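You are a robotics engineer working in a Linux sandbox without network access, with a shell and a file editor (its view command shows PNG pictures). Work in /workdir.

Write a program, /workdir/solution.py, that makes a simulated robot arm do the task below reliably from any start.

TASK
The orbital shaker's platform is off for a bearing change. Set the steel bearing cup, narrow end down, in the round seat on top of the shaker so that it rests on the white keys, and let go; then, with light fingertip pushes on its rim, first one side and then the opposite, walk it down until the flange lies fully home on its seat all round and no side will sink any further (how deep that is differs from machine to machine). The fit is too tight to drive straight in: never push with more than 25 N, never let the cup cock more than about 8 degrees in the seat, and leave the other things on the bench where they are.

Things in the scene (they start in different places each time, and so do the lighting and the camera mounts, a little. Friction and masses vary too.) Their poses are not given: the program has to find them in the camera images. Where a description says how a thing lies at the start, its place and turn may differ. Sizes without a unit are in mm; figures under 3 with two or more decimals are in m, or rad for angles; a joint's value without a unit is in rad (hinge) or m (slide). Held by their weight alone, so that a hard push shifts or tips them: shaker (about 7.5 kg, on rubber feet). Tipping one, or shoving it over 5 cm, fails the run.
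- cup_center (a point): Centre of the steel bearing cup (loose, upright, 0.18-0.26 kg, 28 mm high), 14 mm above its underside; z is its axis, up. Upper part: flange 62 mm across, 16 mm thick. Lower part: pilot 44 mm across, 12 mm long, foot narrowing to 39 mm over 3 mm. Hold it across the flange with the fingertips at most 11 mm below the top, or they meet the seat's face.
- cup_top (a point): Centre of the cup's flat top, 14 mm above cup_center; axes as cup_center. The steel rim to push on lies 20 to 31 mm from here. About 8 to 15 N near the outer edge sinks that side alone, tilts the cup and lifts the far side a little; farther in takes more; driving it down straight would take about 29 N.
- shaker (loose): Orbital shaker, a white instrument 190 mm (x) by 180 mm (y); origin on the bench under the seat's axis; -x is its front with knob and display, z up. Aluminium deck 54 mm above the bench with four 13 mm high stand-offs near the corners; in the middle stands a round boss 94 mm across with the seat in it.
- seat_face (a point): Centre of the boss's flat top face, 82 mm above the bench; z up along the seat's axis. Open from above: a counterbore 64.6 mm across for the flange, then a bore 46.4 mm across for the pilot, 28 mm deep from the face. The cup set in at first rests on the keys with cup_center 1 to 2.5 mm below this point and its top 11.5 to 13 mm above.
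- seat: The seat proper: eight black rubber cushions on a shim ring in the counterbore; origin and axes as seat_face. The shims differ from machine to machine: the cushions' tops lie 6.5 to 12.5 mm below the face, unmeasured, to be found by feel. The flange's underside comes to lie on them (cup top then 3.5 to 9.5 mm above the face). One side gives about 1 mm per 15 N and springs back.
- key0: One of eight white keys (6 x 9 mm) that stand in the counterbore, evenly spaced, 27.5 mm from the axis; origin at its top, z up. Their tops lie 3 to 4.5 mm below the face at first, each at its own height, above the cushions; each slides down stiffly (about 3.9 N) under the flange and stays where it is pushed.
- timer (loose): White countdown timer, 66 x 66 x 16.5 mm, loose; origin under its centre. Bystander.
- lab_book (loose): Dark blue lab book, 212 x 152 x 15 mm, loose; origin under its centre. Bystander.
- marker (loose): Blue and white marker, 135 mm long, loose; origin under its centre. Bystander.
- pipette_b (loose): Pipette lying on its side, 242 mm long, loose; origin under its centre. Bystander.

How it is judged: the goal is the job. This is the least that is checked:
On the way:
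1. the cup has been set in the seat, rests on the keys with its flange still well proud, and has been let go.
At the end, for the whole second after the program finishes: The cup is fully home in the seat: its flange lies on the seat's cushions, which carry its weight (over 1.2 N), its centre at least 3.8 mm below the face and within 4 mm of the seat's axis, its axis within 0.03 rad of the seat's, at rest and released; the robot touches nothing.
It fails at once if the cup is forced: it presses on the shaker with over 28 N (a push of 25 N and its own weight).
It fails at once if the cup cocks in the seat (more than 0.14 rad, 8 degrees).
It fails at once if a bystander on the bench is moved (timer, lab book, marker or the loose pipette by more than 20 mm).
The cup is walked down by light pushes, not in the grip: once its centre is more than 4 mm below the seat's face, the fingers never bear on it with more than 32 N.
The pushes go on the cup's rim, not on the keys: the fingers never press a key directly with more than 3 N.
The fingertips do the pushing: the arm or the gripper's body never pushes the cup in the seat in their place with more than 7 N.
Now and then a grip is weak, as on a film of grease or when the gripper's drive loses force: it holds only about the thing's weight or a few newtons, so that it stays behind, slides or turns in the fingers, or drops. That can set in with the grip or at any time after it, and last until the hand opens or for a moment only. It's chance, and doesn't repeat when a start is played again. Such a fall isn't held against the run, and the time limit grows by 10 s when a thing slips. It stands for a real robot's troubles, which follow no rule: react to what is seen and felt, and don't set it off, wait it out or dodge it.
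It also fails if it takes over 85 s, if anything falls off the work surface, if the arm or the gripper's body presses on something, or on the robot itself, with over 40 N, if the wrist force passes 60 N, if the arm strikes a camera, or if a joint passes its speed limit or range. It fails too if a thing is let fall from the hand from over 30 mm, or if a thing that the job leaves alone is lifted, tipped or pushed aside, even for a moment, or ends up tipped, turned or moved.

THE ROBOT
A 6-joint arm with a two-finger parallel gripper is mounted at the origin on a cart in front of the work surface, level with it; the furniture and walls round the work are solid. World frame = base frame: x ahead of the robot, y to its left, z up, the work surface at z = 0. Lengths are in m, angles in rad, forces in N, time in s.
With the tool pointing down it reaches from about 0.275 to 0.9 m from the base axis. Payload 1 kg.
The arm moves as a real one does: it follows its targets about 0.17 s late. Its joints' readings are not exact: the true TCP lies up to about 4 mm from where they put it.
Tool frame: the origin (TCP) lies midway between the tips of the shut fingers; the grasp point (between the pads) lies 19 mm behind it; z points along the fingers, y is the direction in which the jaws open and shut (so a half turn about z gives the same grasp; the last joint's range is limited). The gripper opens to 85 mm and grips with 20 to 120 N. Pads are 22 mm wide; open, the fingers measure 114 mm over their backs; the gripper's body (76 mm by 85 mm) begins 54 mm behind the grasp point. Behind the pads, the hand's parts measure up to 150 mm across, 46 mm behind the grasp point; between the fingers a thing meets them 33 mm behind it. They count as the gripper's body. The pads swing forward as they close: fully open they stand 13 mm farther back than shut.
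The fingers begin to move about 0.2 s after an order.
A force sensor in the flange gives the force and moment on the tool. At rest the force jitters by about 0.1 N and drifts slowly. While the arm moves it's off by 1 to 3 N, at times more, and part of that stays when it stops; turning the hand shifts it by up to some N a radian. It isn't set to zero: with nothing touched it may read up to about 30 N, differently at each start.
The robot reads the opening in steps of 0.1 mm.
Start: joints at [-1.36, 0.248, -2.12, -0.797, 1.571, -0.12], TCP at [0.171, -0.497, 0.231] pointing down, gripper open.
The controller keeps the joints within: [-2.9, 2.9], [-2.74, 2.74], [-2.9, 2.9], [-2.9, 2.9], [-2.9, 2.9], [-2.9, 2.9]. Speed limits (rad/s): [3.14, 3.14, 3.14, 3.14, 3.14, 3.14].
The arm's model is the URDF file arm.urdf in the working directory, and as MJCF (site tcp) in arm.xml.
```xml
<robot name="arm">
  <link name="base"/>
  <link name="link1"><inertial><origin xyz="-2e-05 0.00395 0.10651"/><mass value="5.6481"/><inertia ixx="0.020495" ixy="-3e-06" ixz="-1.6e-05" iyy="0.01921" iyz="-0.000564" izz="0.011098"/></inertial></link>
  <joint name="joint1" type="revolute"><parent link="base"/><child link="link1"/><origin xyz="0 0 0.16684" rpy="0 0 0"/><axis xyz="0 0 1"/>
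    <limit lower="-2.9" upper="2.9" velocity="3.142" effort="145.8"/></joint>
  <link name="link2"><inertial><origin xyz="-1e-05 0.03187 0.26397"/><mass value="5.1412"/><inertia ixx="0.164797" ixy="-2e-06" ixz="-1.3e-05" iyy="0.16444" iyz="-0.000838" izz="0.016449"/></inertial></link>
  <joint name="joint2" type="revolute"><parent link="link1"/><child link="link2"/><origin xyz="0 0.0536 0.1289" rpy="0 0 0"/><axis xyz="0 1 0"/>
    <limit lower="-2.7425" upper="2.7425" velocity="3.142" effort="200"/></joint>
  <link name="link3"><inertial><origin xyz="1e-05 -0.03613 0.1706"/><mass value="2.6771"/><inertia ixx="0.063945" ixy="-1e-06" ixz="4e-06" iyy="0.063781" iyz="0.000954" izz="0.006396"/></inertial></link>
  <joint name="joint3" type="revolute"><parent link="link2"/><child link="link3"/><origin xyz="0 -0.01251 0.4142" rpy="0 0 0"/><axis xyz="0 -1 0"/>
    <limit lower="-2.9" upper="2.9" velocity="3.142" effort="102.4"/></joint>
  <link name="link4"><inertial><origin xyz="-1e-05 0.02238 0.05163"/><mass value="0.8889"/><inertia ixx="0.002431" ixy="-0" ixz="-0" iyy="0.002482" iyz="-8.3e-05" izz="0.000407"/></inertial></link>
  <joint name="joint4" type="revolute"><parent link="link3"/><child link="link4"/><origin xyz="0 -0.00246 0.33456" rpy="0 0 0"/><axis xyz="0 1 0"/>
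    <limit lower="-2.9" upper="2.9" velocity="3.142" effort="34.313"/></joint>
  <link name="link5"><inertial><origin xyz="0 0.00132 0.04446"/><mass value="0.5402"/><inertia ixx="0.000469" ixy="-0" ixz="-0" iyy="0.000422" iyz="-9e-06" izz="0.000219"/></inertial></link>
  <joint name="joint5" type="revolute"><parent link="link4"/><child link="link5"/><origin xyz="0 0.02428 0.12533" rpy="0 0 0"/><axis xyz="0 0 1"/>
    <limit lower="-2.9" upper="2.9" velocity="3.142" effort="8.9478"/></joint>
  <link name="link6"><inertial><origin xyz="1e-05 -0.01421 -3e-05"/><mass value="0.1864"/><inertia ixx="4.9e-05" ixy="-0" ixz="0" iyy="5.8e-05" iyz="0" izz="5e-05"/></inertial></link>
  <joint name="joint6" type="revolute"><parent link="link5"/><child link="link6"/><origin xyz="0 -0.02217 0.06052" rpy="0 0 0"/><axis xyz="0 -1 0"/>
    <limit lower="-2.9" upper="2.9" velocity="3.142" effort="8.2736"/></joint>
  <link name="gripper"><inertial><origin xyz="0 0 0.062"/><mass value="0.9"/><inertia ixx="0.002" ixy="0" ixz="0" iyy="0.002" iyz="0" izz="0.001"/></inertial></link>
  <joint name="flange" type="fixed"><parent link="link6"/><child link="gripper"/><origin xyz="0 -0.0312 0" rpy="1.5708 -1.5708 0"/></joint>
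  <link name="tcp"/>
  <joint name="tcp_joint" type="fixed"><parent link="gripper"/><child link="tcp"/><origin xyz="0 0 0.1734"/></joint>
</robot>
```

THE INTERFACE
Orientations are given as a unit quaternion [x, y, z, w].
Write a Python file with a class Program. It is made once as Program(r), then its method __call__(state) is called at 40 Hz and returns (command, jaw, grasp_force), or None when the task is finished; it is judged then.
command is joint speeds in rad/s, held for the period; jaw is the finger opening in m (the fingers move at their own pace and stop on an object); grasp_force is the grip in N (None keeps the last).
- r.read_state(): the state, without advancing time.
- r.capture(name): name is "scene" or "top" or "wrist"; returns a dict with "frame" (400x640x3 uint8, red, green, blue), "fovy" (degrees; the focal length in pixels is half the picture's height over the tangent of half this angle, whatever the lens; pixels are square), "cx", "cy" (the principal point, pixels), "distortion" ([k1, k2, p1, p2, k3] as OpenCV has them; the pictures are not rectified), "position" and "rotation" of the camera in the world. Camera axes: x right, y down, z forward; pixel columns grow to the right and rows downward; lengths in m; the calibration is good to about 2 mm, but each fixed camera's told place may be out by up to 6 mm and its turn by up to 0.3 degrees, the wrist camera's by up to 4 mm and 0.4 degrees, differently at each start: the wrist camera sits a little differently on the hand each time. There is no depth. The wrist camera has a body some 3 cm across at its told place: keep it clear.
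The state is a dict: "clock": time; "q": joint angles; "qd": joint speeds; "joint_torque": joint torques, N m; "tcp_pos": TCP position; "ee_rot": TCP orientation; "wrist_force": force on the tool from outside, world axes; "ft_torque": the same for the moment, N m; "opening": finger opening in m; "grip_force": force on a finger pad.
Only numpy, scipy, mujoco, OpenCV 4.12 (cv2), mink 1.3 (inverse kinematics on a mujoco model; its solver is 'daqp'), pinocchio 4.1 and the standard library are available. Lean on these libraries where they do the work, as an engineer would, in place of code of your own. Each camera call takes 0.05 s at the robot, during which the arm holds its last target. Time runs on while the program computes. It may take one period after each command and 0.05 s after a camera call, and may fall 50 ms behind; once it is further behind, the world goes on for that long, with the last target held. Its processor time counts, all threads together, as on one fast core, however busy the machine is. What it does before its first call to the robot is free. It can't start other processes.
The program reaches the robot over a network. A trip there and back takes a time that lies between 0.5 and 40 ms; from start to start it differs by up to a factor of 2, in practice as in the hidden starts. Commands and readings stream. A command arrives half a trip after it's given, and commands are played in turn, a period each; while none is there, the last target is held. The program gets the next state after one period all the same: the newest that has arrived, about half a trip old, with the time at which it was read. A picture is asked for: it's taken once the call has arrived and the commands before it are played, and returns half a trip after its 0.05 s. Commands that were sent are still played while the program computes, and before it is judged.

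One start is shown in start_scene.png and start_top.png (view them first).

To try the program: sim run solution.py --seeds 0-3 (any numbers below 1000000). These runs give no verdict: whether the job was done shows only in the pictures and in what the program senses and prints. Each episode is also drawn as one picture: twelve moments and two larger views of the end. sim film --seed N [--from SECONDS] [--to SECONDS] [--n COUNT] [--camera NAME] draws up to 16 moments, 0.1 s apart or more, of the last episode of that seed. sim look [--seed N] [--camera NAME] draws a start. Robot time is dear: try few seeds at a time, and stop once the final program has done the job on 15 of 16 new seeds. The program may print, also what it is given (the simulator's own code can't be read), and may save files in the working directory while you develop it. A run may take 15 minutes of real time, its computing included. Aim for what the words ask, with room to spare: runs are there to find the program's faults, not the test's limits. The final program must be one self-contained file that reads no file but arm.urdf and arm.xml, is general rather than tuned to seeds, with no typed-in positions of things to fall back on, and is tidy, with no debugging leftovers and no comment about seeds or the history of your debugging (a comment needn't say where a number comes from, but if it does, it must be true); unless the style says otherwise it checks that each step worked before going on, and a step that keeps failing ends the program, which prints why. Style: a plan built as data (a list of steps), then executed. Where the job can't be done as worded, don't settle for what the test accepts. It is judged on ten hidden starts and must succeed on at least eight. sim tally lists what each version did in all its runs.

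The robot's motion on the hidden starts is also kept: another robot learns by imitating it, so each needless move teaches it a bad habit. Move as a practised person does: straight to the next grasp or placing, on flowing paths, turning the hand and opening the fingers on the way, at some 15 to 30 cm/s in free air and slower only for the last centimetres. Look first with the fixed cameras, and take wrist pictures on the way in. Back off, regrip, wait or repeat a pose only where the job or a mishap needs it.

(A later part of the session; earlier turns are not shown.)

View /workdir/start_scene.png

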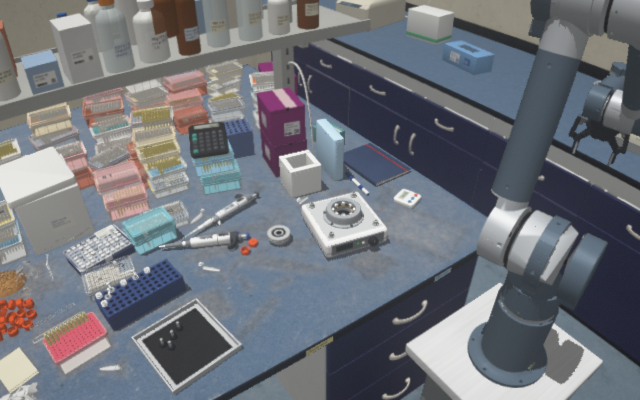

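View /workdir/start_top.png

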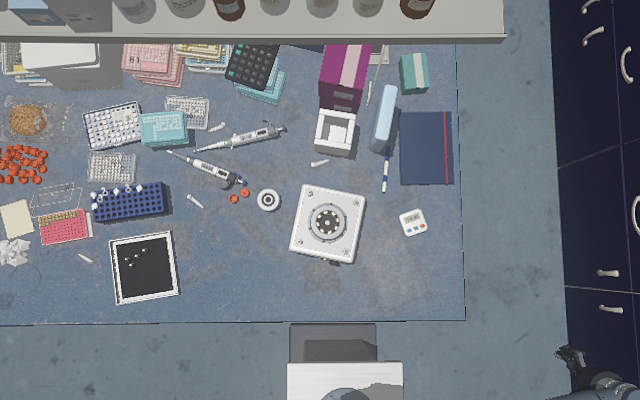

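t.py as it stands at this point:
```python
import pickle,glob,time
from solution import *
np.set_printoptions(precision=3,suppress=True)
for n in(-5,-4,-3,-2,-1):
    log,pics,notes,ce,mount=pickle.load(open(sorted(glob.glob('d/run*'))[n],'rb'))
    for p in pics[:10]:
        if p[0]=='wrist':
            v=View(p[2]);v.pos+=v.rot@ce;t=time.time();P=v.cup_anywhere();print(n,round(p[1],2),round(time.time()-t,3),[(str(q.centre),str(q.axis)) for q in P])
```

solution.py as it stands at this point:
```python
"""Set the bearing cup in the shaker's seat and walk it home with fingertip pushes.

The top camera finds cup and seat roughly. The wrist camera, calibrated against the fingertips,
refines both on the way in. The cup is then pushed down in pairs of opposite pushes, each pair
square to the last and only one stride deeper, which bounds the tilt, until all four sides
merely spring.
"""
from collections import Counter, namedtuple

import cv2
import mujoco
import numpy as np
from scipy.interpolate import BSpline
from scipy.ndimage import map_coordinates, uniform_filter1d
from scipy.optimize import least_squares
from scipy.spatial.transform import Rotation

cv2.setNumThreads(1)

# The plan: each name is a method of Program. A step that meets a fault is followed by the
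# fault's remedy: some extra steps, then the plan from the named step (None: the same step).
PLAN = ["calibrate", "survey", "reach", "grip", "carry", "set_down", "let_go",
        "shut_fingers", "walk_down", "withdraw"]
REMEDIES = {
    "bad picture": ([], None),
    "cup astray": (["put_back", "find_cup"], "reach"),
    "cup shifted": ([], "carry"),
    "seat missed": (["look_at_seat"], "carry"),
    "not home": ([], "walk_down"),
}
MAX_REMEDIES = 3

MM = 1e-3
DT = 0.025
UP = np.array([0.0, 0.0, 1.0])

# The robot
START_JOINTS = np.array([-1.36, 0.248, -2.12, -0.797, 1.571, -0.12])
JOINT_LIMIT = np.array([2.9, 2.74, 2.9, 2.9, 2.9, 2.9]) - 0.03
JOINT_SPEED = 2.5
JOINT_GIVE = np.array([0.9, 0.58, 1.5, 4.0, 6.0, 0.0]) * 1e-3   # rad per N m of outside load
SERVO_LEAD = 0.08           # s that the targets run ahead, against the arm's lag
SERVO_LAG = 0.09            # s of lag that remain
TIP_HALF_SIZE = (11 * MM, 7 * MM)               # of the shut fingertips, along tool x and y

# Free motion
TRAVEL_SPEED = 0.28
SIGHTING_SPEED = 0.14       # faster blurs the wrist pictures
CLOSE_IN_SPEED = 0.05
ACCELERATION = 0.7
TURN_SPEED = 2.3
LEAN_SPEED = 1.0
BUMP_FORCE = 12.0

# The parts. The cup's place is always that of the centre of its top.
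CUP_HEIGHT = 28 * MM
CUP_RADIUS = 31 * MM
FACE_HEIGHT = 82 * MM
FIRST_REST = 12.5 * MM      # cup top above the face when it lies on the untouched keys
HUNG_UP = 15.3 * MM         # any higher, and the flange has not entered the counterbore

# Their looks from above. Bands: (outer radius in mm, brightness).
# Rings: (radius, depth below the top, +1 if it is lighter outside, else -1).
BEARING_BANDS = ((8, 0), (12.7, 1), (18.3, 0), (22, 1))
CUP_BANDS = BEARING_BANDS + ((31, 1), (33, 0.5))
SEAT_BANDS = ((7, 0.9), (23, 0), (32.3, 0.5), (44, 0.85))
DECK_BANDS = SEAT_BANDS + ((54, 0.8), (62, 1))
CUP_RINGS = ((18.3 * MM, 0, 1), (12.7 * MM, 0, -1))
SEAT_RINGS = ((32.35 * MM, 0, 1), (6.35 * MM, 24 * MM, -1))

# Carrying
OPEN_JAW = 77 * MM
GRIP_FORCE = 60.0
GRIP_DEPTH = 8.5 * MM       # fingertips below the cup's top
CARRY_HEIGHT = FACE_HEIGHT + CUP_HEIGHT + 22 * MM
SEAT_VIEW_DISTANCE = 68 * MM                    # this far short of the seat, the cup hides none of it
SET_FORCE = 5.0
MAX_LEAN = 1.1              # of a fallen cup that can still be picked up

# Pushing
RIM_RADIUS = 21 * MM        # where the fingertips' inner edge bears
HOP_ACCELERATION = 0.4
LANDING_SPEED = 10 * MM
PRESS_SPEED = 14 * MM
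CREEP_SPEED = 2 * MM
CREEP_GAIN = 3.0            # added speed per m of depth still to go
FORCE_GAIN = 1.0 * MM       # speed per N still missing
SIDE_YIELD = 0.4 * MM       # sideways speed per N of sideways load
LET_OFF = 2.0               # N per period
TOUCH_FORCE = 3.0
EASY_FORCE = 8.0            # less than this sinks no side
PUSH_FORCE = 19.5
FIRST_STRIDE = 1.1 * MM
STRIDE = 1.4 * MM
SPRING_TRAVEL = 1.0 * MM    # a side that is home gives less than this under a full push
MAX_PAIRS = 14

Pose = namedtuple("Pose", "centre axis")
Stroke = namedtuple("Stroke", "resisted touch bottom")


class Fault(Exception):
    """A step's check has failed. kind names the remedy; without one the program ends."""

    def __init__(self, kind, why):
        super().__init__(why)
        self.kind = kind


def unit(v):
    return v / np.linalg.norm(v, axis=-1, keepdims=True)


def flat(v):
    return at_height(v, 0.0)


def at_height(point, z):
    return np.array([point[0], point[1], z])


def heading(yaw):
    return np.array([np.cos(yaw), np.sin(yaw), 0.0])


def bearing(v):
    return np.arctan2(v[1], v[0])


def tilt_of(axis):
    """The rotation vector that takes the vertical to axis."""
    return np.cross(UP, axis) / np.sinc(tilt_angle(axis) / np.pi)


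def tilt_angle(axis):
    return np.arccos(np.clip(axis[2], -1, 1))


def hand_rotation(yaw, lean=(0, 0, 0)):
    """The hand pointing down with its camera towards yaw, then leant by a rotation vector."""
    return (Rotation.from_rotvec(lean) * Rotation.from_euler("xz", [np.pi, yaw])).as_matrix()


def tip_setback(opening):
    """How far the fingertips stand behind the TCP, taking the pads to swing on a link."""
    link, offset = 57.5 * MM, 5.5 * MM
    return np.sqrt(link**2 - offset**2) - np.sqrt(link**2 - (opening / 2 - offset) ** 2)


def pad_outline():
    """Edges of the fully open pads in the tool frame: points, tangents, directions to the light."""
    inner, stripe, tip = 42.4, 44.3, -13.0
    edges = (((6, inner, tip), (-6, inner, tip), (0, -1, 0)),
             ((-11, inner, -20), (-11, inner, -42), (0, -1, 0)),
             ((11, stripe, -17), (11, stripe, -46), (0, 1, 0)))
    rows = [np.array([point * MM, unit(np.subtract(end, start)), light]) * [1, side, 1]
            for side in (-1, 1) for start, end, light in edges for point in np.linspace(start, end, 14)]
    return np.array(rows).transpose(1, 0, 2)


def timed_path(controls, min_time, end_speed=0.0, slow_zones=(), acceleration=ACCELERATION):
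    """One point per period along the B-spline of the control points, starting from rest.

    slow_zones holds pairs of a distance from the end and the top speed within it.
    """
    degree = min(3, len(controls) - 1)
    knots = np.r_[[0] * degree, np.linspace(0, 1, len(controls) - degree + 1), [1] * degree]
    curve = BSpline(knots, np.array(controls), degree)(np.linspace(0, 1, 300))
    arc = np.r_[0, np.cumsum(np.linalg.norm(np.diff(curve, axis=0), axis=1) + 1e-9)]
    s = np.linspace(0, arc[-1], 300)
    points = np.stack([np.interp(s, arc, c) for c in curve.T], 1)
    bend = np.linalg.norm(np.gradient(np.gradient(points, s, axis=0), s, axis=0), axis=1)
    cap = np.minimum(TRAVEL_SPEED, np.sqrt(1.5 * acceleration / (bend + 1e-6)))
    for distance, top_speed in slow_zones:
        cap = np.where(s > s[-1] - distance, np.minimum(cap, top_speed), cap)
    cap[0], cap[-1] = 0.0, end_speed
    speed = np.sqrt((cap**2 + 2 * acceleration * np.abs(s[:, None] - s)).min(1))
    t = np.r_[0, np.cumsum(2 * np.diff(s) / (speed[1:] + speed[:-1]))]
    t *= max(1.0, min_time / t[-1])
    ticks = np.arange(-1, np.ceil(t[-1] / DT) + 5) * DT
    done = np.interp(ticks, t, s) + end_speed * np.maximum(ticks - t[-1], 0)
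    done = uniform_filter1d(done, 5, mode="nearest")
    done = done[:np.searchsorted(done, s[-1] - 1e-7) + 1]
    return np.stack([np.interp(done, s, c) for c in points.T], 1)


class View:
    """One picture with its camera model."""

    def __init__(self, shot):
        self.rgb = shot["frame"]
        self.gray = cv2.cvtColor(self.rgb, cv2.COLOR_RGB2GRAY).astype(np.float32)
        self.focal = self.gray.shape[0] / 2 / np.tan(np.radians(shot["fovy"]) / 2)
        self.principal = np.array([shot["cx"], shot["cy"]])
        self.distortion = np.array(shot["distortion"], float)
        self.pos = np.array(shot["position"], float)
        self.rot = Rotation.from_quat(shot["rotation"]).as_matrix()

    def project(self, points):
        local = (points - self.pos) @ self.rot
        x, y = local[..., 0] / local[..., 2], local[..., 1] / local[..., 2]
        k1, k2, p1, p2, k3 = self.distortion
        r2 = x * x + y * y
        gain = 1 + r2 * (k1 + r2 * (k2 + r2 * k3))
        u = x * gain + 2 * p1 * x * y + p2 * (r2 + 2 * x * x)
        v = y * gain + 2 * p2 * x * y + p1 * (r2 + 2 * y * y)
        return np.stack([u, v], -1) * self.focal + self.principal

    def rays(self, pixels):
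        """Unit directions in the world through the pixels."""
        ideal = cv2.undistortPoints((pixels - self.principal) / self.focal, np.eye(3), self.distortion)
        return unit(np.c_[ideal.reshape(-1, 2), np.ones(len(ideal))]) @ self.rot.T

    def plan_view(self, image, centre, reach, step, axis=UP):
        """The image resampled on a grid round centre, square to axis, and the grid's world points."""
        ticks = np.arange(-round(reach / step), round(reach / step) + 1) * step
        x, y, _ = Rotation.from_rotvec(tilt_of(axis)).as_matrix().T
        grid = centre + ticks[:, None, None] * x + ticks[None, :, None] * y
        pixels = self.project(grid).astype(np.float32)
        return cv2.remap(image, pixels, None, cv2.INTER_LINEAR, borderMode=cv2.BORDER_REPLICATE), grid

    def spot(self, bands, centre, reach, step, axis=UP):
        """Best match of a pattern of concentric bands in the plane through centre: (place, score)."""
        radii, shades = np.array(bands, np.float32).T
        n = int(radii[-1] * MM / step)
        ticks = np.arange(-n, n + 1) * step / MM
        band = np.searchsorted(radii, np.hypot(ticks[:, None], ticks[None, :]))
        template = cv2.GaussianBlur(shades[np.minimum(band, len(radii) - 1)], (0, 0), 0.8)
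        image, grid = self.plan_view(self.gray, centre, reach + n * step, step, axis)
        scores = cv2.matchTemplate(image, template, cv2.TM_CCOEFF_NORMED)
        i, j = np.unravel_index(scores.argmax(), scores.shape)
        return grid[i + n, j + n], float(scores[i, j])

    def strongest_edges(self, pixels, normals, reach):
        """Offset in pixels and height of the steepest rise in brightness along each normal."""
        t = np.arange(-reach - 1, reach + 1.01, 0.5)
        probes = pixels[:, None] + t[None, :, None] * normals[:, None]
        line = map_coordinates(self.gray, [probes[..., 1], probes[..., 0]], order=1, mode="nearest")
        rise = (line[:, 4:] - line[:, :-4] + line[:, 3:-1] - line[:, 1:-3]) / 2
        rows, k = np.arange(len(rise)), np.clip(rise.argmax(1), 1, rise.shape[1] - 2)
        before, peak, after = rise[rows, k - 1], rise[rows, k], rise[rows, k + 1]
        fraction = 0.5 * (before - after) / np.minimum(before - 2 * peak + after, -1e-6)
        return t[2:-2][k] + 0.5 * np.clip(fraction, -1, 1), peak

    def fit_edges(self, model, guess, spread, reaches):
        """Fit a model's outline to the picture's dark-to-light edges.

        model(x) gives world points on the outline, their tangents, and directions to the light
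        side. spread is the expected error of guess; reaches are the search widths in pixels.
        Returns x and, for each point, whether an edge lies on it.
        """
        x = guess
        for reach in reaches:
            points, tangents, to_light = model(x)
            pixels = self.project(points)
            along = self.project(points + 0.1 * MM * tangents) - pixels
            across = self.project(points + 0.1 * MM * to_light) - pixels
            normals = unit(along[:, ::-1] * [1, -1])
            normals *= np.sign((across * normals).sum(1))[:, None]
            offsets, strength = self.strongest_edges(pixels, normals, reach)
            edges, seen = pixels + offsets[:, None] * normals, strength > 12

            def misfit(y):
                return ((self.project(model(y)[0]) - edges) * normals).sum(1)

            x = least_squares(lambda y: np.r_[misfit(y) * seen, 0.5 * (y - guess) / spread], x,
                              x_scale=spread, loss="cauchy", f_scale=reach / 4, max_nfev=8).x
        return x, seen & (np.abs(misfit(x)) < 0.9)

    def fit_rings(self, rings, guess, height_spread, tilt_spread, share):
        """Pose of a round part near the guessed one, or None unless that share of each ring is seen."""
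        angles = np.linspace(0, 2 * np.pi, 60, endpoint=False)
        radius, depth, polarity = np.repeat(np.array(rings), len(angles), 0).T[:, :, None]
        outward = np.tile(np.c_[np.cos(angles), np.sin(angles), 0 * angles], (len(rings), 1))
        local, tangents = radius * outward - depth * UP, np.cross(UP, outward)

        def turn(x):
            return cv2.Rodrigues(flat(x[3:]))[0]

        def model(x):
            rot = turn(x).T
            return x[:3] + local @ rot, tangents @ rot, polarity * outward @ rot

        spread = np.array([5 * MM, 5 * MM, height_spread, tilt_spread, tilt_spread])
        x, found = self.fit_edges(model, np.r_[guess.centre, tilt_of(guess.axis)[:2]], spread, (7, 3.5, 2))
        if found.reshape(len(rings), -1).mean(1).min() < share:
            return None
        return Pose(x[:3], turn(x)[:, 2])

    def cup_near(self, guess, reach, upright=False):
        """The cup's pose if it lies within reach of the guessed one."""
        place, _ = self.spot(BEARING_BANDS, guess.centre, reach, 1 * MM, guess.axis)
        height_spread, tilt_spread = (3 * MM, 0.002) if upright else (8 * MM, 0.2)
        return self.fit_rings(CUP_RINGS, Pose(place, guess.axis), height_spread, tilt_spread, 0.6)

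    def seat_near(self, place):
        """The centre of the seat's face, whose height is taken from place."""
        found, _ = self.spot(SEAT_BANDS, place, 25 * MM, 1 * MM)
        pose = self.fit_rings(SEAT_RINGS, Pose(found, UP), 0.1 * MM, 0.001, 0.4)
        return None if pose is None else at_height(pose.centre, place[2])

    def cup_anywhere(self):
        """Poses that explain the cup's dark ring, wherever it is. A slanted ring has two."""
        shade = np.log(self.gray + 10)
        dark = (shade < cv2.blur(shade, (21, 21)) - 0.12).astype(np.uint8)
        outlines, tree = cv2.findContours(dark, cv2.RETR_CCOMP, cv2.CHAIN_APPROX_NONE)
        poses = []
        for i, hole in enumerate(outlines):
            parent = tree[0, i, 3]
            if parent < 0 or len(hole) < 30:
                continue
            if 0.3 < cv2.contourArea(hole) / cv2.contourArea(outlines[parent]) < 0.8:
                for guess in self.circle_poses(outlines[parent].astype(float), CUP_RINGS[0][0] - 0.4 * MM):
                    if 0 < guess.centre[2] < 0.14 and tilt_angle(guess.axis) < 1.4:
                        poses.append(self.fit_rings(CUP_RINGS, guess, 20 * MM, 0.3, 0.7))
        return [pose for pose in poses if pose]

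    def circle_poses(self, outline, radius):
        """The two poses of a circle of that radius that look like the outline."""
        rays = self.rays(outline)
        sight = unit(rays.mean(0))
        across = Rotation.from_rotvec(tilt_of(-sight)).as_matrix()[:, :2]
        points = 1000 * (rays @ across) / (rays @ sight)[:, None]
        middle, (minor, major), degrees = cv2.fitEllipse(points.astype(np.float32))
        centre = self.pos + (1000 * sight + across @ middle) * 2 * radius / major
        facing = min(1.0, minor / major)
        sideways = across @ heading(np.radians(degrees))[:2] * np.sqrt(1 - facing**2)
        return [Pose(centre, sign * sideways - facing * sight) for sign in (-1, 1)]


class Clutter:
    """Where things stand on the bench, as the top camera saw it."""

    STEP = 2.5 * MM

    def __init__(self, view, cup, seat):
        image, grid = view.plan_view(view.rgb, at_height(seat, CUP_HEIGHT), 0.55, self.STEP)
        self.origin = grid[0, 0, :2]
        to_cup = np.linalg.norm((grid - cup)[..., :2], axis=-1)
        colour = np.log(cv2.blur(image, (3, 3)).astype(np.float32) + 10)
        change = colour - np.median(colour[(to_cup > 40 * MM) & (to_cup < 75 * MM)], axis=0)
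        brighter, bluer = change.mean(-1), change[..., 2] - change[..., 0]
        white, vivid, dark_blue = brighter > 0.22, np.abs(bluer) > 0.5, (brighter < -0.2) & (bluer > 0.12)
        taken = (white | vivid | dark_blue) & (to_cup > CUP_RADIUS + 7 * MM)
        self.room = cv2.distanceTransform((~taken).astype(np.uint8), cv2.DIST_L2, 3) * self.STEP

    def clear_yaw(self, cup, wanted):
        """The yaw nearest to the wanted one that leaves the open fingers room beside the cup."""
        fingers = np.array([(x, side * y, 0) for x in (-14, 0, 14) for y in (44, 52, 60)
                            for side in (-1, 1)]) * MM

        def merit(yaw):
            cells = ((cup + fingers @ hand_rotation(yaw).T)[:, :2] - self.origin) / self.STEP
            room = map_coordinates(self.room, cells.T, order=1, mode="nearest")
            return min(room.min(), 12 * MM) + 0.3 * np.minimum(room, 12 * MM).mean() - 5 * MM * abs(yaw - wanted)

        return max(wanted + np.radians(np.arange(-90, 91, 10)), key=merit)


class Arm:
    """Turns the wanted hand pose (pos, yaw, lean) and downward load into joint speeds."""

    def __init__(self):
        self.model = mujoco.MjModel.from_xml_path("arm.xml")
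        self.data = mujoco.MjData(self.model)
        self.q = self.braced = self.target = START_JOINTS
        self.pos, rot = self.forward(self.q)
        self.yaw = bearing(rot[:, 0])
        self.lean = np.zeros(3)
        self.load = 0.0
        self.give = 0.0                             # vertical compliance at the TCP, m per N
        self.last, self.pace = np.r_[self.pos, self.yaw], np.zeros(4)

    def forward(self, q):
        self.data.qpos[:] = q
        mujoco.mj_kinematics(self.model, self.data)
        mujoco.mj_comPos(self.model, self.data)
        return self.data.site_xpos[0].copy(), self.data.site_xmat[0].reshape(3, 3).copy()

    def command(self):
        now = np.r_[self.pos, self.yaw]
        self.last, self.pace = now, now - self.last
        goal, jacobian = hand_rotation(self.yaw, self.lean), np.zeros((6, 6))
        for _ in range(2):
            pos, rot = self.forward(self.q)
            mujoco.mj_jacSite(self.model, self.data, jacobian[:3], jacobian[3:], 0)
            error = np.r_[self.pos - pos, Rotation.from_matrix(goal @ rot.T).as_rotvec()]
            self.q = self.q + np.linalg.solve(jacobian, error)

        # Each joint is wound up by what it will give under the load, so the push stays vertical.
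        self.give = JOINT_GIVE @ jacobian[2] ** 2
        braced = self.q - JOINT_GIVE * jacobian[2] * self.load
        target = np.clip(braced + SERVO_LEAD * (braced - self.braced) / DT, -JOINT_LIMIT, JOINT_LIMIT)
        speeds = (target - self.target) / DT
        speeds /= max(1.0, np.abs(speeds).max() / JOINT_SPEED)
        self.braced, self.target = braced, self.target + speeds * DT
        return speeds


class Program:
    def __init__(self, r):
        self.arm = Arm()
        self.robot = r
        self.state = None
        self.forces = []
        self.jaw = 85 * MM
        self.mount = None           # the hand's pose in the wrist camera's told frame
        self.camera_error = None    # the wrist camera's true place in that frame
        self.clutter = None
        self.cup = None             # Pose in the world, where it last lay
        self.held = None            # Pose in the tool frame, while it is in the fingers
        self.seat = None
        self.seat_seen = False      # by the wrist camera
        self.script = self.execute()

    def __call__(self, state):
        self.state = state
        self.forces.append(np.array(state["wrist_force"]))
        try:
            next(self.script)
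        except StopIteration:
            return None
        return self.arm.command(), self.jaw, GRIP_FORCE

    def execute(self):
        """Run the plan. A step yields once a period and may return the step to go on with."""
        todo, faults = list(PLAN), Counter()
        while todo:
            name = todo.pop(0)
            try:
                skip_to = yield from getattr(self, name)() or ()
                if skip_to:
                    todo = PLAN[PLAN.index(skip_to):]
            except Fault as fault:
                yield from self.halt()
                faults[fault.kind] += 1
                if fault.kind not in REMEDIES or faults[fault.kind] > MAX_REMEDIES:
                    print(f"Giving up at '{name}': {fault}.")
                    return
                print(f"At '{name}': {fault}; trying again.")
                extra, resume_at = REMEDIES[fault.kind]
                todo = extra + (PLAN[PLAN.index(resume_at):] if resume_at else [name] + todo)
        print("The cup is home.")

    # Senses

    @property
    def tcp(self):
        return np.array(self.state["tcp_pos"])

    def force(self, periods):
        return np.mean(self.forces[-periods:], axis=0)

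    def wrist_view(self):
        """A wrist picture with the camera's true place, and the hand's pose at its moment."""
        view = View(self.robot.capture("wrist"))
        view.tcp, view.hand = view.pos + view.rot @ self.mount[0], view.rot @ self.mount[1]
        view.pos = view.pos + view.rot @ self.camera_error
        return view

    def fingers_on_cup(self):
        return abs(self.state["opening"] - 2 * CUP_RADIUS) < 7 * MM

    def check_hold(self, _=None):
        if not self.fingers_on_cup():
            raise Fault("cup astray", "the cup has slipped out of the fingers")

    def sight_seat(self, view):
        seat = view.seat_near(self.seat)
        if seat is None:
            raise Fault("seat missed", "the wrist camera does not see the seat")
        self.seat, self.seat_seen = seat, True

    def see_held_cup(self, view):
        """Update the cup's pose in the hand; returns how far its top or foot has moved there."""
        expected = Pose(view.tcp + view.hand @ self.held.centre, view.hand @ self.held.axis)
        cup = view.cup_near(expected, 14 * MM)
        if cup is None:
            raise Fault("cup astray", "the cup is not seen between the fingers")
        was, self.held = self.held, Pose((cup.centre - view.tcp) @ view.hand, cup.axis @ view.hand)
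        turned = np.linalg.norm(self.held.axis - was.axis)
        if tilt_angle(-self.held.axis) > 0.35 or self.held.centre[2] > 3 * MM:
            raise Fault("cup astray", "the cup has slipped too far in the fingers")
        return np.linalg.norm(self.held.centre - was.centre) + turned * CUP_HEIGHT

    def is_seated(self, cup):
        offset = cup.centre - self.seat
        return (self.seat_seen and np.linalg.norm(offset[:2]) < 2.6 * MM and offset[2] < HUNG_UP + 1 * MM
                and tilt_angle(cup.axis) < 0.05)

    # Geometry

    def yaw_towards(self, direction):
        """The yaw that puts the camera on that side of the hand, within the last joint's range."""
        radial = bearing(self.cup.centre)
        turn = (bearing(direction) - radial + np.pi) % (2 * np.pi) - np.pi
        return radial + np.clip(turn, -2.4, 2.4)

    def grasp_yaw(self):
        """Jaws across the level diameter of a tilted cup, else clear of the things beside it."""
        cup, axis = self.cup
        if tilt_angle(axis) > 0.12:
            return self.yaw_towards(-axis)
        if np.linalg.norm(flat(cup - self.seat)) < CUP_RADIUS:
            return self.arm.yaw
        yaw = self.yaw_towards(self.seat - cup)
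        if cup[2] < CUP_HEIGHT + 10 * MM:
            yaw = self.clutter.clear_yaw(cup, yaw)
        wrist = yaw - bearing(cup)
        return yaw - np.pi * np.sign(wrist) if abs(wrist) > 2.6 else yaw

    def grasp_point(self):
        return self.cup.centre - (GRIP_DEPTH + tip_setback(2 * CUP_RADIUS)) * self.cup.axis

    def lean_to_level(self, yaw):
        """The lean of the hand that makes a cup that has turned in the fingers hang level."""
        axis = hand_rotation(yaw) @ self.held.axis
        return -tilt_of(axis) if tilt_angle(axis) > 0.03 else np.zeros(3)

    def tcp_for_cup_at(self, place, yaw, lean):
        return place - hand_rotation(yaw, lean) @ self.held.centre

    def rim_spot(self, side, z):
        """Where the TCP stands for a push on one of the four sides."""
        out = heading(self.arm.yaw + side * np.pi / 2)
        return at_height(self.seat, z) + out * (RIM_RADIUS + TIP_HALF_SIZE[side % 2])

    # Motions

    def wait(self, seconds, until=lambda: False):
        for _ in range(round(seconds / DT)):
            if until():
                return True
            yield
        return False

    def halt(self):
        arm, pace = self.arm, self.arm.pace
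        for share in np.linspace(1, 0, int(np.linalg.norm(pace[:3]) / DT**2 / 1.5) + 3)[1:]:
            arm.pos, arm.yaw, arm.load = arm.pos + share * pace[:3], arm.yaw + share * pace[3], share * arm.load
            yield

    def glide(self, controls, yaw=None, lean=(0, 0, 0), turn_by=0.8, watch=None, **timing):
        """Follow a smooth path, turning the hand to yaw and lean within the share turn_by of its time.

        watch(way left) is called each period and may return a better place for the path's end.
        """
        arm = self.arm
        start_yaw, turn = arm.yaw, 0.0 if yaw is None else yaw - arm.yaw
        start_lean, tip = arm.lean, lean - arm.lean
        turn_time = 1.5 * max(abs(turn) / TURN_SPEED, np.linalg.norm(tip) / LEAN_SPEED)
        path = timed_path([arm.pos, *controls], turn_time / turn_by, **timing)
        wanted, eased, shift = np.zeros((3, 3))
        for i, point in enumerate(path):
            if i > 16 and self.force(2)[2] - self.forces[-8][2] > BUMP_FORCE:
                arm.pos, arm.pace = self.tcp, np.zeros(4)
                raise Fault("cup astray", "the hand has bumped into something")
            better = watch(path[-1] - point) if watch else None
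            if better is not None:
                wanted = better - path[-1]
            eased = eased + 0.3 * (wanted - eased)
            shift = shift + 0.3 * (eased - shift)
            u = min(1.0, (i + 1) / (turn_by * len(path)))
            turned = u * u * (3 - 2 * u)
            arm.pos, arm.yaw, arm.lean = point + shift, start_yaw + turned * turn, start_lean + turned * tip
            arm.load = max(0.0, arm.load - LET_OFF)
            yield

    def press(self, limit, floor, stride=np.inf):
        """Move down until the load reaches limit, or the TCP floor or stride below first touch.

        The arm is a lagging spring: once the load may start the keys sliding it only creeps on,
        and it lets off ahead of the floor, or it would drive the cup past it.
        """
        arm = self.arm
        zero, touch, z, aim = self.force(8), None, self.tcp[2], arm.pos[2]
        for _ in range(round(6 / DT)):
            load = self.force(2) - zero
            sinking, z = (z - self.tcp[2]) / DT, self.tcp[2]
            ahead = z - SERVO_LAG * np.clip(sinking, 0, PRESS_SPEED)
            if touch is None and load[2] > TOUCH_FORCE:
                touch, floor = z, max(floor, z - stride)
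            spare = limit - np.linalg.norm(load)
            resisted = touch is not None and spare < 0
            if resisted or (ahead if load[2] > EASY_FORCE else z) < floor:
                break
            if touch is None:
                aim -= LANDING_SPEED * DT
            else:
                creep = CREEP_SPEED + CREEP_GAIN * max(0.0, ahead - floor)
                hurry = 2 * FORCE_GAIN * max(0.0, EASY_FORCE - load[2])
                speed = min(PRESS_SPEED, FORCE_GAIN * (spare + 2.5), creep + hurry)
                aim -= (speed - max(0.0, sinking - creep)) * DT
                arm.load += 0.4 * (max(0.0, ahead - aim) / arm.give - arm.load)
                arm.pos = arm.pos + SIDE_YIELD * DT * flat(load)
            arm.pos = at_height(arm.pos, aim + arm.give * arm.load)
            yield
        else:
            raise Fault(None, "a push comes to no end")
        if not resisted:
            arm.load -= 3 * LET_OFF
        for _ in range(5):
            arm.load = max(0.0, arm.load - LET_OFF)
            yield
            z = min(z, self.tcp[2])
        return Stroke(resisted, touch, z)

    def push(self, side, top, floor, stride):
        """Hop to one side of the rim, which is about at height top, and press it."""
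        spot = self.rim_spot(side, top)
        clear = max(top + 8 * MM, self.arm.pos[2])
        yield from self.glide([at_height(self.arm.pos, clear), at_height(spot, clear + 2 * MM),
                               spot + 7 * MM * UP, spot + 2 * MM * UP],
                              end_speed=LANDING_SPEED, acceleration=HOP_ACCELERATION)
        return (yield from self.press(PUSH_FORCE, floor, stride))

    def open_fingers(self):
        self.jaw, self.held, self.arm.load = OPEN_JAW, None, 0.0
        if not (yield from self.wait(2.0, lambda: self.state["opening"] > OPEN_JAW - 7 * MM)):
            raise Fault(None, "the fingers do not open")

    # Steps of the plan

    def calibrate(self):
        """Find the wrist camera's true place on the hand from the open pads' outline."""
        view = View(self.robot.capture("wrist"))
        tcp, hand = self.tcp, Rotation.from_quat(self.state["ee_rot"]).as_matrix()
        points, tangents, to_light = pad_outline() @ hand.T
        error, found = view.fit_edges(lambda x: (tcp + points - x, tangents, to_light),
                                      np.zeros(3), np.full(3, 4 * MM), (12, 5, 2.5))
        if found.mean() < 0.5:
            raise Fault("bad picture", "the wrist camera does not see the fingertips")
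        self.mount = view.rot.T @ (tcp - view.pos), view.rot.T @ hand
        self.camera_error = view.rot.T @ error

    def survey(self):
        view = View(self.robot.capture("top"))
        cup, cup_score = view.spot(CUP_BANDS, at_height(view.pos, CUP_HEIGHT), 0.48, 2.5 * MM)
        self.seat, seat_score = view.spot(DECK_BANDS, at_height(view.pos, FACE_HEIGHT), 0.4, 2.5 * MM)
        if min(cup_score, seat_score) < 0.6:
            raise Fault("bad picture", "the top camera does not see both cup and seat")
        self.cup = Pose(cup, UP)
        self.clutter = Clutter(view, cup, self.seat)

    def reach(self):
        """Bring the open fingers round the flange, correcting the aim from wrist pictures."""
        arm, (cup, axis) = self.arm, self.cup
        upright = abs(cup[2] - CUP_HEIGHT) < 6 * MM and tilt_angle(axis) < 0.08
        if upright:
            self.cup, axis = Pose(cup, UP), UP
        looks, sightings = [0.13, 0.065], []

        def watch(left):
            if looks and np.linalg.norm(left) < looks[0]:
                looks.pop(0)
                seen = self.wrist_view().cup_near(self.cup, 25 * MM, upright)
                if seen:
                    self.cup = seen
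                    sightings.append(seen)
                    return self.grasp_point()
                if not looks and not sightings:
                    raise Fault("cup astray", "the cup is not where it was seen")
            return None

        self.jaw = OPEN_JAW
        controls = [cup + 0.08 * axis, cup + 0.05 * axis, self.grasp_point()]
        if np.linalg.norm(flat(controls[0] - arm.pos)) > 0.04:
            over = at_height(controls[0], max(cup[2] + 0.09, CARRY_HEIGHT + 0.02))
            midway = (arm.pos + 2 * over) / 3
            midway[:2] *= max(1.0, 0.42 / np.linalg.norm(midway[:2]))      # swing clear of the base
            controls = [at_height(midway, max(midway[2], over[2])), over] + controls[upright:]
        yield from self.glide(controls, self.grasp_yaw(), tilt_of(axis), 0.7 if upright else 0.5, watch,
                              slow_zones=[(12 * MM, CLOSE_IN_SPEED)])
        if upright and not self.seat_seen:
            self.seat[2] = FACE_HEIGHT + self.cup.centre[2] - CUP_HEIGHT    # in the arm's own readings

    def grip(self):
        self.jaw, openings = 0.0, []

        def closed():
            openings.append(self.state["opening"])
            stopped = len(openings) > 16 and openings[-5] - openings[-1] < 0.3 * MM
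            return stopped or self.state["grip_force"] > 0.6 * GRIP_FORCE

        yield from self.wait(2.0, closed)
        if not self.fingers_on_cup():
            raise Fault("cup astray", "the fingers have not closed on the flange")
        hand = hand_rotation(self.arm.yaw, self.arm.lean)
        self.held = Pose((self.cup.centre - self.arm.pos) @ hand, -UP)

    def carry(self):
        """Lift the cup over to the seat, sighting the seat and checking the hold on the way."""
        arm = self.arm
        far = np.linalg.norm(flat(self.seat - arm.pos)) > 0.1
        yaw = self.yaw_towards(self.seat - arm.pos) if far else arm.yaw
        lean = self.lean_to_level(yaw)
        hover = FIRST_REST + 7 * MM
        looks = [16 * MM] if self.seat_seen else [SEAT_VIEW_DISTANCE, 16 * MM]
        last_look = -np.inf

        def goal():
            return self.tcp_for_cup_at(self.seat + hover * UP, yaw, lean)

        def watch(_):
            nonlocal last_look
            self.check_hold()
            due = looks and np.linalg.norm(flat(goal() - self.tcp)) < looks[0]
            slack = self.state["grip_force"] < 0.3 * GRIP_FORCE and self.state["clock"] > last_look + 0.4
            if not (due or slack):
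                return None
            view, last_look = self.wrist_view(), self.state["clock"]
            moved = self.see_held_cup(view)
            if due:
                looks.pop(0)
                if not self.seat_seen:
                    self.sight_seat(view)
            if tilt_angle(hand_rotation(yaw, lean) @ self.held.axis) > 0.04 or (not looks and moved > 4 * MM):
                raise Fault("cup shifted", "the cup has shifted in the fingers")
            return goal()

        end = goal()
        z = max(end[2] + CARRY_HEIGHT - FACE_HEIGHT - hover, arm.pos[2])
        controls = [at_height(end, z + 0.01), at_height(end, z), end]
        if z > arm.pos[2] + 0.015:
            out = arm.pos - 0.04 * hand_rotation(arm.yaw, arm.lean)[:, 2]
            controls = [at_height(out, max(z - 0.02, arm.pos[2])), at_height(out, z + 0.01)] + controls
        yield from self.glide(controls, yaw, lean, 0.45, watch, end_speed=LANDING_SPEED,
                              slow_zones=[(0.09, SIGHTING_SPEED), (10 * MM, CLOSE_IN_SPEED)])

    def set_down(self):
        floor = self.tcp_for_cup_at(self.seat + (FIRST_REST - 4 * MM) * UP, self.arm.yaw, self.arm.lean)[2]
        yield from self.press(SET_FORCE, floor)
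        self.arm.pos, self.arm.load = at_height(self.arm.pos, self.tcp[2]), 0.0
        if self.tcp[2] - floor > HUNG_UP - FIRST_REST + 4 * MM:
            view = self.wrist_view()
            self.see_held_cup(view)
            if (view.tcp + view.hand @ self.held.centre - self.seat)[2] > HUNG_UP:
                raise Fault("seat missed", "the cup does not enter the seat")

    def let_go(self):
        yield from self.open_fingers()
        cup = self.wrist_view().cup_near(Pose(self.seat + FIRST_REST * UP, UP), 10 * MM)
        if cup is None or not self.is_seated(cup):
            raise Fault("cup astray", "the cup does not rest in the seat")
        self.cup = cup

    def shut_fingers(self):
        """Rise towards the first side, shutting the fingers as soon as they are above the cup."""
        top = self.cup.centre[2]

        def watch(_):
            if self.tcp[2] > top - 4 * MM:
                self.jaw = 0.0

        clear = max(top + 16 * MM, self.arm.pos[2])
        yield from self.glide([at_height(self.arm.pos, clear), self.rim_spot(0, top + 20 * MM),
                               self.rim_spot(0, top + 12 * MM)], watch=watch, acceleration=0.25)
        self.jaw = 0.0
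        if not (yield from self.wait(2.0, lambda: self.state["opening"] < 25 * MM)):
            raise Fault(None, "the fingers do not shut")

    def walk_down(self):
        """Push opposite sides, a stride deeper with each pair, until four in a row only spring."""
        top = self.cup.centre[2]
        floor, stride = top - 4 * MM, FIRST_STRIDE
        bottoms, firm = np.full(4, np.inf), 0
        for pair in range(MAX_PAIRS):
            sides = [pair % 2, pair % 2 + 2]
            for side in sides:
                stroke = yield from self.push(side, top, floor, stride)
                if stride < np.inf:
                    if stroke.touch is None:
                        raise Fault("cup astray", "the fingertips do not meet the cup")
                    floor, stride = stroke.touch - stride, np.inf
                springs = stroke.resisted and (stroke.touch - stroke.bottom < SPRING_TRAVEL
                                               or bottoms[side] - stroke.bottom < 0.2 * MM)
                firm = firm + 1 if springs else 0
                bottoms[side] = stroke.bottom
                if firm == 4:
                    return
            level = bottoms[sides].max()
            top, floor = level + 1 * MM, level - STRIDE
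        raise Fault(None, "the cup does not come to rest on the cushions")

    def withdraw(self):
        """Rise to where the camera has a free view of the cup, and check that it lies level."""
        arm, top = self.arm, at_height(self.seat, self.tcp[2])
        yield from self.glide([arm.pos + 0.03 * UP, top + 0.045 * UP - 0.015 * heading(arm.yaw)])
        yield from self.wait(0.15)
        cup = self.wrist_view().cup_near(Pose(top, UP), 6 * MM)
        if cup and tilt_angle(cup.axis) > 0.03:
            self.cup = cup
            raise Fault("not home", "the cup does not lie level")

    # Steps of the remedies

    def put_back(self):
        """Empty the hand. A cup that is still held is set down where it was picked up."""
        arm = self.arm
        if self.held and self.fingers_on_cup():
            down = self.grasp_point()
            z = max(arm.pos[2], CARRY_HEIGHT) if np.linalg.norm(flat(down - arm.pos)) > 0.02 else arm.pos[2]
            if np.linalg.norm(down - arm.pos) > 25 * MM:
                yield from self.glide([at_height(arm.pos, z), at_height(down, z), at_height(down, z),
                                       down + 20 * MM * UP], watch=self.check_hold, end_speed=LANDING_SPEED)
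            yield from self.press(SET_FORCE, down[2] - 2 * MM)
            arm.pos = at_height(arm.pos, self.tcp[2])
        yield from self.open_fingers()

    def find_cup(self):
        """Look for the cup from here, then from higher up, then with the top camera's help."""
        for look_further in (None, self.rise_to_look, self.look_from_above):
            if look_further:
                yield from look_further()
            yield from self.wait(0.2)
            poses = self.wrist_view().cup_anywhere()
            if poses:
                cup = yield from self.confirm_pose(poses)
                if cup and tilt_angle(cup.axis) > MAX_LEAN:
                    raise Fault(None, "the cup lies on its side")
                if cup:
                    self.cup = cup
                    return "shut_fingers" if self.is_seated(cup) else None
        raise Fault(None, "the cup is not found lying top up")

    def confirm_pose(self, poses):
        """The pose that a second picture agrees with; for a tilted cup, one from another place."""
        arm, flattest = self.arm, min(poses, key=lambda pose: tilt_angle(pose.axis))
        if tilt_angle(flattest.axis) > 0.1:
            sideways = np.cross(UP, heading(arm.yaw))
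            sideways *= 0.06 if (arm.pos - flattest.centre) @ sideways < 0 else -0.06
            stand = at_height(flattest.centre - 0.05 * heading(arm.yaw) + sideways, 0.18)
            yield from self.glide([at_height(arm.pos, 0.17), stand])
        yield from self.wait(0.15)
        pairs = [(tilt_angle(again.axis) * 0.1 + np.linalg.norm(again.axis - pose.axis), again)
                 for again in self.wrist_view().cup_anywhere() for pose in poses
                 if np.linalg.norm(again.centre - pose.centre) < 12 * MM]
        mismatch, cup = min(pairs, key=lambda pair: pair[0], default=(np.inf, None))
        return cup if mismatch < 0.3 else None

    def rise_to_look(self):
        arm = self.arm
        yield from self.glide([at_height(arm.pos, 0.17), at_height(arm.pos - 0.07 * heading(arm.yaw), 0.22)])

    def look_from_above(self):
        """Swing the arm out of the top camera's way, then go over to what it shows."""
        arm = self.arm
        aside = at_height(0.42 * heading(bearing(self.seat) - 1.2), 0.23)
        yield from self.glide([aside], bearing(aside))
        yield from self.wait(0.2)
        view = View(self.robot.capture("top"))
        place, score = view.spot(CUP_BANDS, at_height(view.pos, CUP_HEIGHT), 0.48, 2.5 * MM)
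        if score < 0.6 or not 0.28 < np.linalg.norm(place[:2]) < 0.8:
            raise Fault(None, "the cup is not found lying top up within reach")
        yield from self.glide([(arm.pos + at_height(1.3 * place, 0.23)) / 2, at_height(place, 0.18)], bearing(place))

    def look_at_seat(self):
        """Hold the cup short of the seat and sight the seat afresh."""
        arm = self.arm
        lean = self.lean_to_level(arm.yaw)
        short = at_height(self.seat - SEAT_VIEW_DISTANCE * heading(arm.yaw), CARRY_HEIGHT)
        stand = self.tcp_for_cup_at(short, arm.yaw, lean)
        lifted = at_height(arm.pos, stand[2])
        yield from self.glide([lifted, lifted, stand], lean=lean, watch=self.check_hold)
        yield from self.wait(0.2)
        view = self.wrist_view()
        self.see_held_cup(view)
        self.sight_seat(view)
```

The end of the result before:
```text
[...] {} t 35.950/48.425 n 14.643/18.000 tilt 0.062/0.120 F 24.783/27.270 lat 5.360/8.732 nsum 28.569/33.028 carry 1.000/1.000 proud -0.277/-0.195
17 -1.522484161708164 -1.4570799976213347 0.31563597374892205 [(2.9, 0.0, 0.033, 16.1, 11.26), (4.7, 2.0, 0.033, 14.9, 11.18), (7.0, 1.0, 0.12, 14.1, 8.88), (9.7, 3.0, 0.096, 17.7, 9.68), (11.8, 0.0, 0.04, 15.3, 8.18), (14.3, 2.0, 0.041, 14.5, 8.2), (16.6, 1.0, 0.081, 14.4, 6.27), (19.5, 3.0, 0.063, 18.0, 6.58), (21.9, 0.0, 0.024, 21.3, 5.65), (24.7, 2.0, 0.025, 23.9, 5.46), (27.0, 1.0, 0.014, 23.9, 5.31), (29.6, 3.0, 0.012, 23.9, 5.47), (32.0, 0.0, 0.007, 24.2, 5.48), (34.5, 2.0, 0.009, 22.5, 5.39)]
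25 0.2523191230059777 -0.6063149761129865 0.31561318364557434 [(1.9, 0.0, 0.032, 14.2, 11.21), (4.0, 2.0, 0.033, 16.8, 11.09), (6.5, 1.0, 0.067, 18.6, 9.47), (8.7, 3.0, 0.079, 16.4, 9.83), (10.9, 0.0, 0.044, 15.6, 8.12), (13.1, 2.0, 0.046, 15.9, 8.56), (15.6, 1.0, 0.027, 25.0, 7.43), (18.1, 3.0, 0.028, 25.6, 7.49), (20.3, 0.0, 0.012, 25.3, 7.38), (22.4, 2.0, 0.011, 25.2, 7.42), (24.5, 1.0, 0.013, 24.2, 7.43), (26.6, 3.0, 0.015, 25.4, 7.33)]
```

```bash
cd /workdir; export OMP_NUM_THREADS=1 OPENBLAS_NUM_THREADS=1; python - <<'E'
s=open('/workdir/solution.py').read()
i=s.index("    def cup_anywhere(");j=s.index("    def circle_poses(")
s=s[:i]+'''    def cup_anywhere(self):
        """Poses that explain the cup's dark ring, wherever it is. A slanted ring has two."""
        for contrast in (0.15, 0.35, 0.55):
            guesses = [guess for outline in self.dark_rings(contrast)
                       for guess in self.circle_poses(outline, CUP_RINGS[0][0] - 0.4 * MM)
                       if 0 < guess.centre[2] < 0.14 and tilt_angle(guess.axis) < 1.4]
            poses = [self.fit_rings(CUP_RINGS, guess, 20 * MM, 0.3, 0.7) for guess in guesses]
            if any(poses):
                return [pose for pose in poses if pose]
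        return []

    def dark_rings(self, contrast):
        """Outer outlines of the dark patches that have a hole like the cup's ring."""
        shade = np.log(self.gray + 10)
        dark = (shade < cv2.blur(shade, (21, 21)) - contrast).astype(np.uint8)
        outlines, tree = cv2.findContours(dark, cv2.RETR_CCOMP, cv2.CHAIN_APPROX_NONE)
        for i, hole in enumerate(outlines):
            outer = tree[0, i, 3]
            if outer >= 0 and len(hole) > 30 and 0.3 < cv2.contourArea(hole) / cv2.contourArea(outlines[outer]) < 0.8:
                yield outlines[outer].astype(float)

'''+s[j:]
s=s.replace("""            yield from self.glide([at_height(arm.pos, 0.17), stand])
""","""            yield from self.glide([at_height(arm.pos, 0.17), stand])
        else:
            poses = [flattest]
""").replace("(tilt_angle(again.axis) * 0.1 + np.linalg.norm(again.axis - pose.axis), again)","(np.linalg.norm(again.axis - pose.axis), again)").replace("mismatch < 0.3","mismatch < 0.2")
open('/workdir/solution.py','w').write(s)
E
python t.py | grep -e '^-1' -e '^-2'
mk(){ cat solution.py devtail.py inject.py | sed "s/COND/$1/; s/DUR/$2/" > $3; }
mk "d<.22 and s.tcp[2]>.09" 0.15 inj2.py; mk "d<.115" 0.15 inj3.py
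sim run inj2.py --seeds 10; sim run inj3.py --seeds 11
```

```text
-2 0.05 0.012 []
-2 3.46 0.026 [('[0.459 0.33  0.029]', '[ 0.025 -0.862  0.506]'), ('[0.459 0.331 0.029]', '[-0.007 -0.007  1.   ]')]
-2 3.79 0.026 [('[0.459 0.331 0.029]', '[ 0.125 -0.695  0.708]'), ('[0.459 0.331 0.029]', '[-0.005 -0.001  1.   ]')]
-2 6.37 0.019 []
-2 7.52 0.022 [('[0.498 0.08  0.036]', '[0.259 0.604 0.754]')]
-2 8.47 0.038 [('[0.498 0.08  0.034]', '[-0.203 -0.959  0.198]'), ('[0.498 0.081 0.035]', '[0.255 0.6   0.759]')]
-1 0.05 0.01 []
-1 1.83 0.072 []
-1 2.16 0.114 []
-1 4.83 0.06 []
-1 5.87 0.041 []
-1 6.67 0.046 [('[0.409 0.074 0.089]', '[-0.274 -0.75   0.602]')]
-1 7.67 0.028 [('[0.41  0.073 0.089]', '[-0.272 -0.741  0.615]'), ('[0.41  0.074 0.089]', '[0.283 0.918 0.279]')]
seed 10: stopped at 0.10 s: the program stopped with an error, or used up its computing time (0.1 s)
  peaks (forces smoothed over 0.04 s; joint_speed as a share of its limit): {'wrist_N': 0.6, 'joint_speed': 0.01}
  printed:
    Traceback (most recent call last):
      File "/workdir/inj2.py", line 922, in __call__
        o=super().__call__(st)
      File "/workdir/inj2.py", line 909, in __call__
        o=super().__call__(st);s.log.append((st,s.arm.pos.copy(),s.arm.q.copy(),s.arm.target.copy(),s.arm.yaw))
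      File "/workdir/inj2.py", line 425, in __call__
        next(self.script)
        ~~~~^^^^^^^^^^^^^
      File "/workdir/inj2.py", line 436, in execute
        skip_to = yield from getattr(self, name)() or ()
                  ^^^^^^^^^^^^^^^^^^^^^^^^^^^^^^^^^^^^^^
      File "/workdir/inj2.py", line 902, in reach
        yield from super().reach()
      File "/workdir/inj2.py", line 676, in reach
        controls = [at_height(midway, max(midway[2], over[2])), over] + controls[upright:]
                                                                        ~~~~~~~~^^^^^^^^^^
    TypeError: slice indices must be integers or None or have an __index__ method
1 run
seed 11: stopped at 0.11 s: the program stopped with an error, or used up its computing time (0.11 s)
  peaks (forces smoothed over 0.04 s; joint_speed as a share of its limit): {'wrist_N': 0.6, 'joint_speed': 0.01}
  printed:
    Traceback (most recent call last):
      File "/workdir/inj3.py", line 922, in __call__
        o=super().__call__(st)
      File "/workdir/inj3.py", line 909, in __call__
        o=super().__call__(st);s.log.append((st,s.arm.pos.copy(),s.arm.q.copy(),s.arm.target.copy(),s.arm.yaw))
      File "/workdir/inj3.py", line 425, in __call__
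        next(self.script)
        ~~~~^^^^^^^^^^^^^
      File "/workdir/inj3.py", line 436, in execute
        skip_to = yield from getattr(self, name)() or ()
                  ^^^^^^^^^^^^^^^^^^^^^^^^^^^^^^^^^^^^^^
      File "/workdir/inj3.py", line 902, in reach
        yield from super().reach()
      File "/workdir/inj3.py", line 676, in reach
        controls = [at_height(midway, max(midway[2], over[2])), over] + controls[upright:]
                                                                        ~~~~~~~~^^^^^^^^^^
    TypeError: slice indices must be integers or None or have an __index__ method
1 run
```

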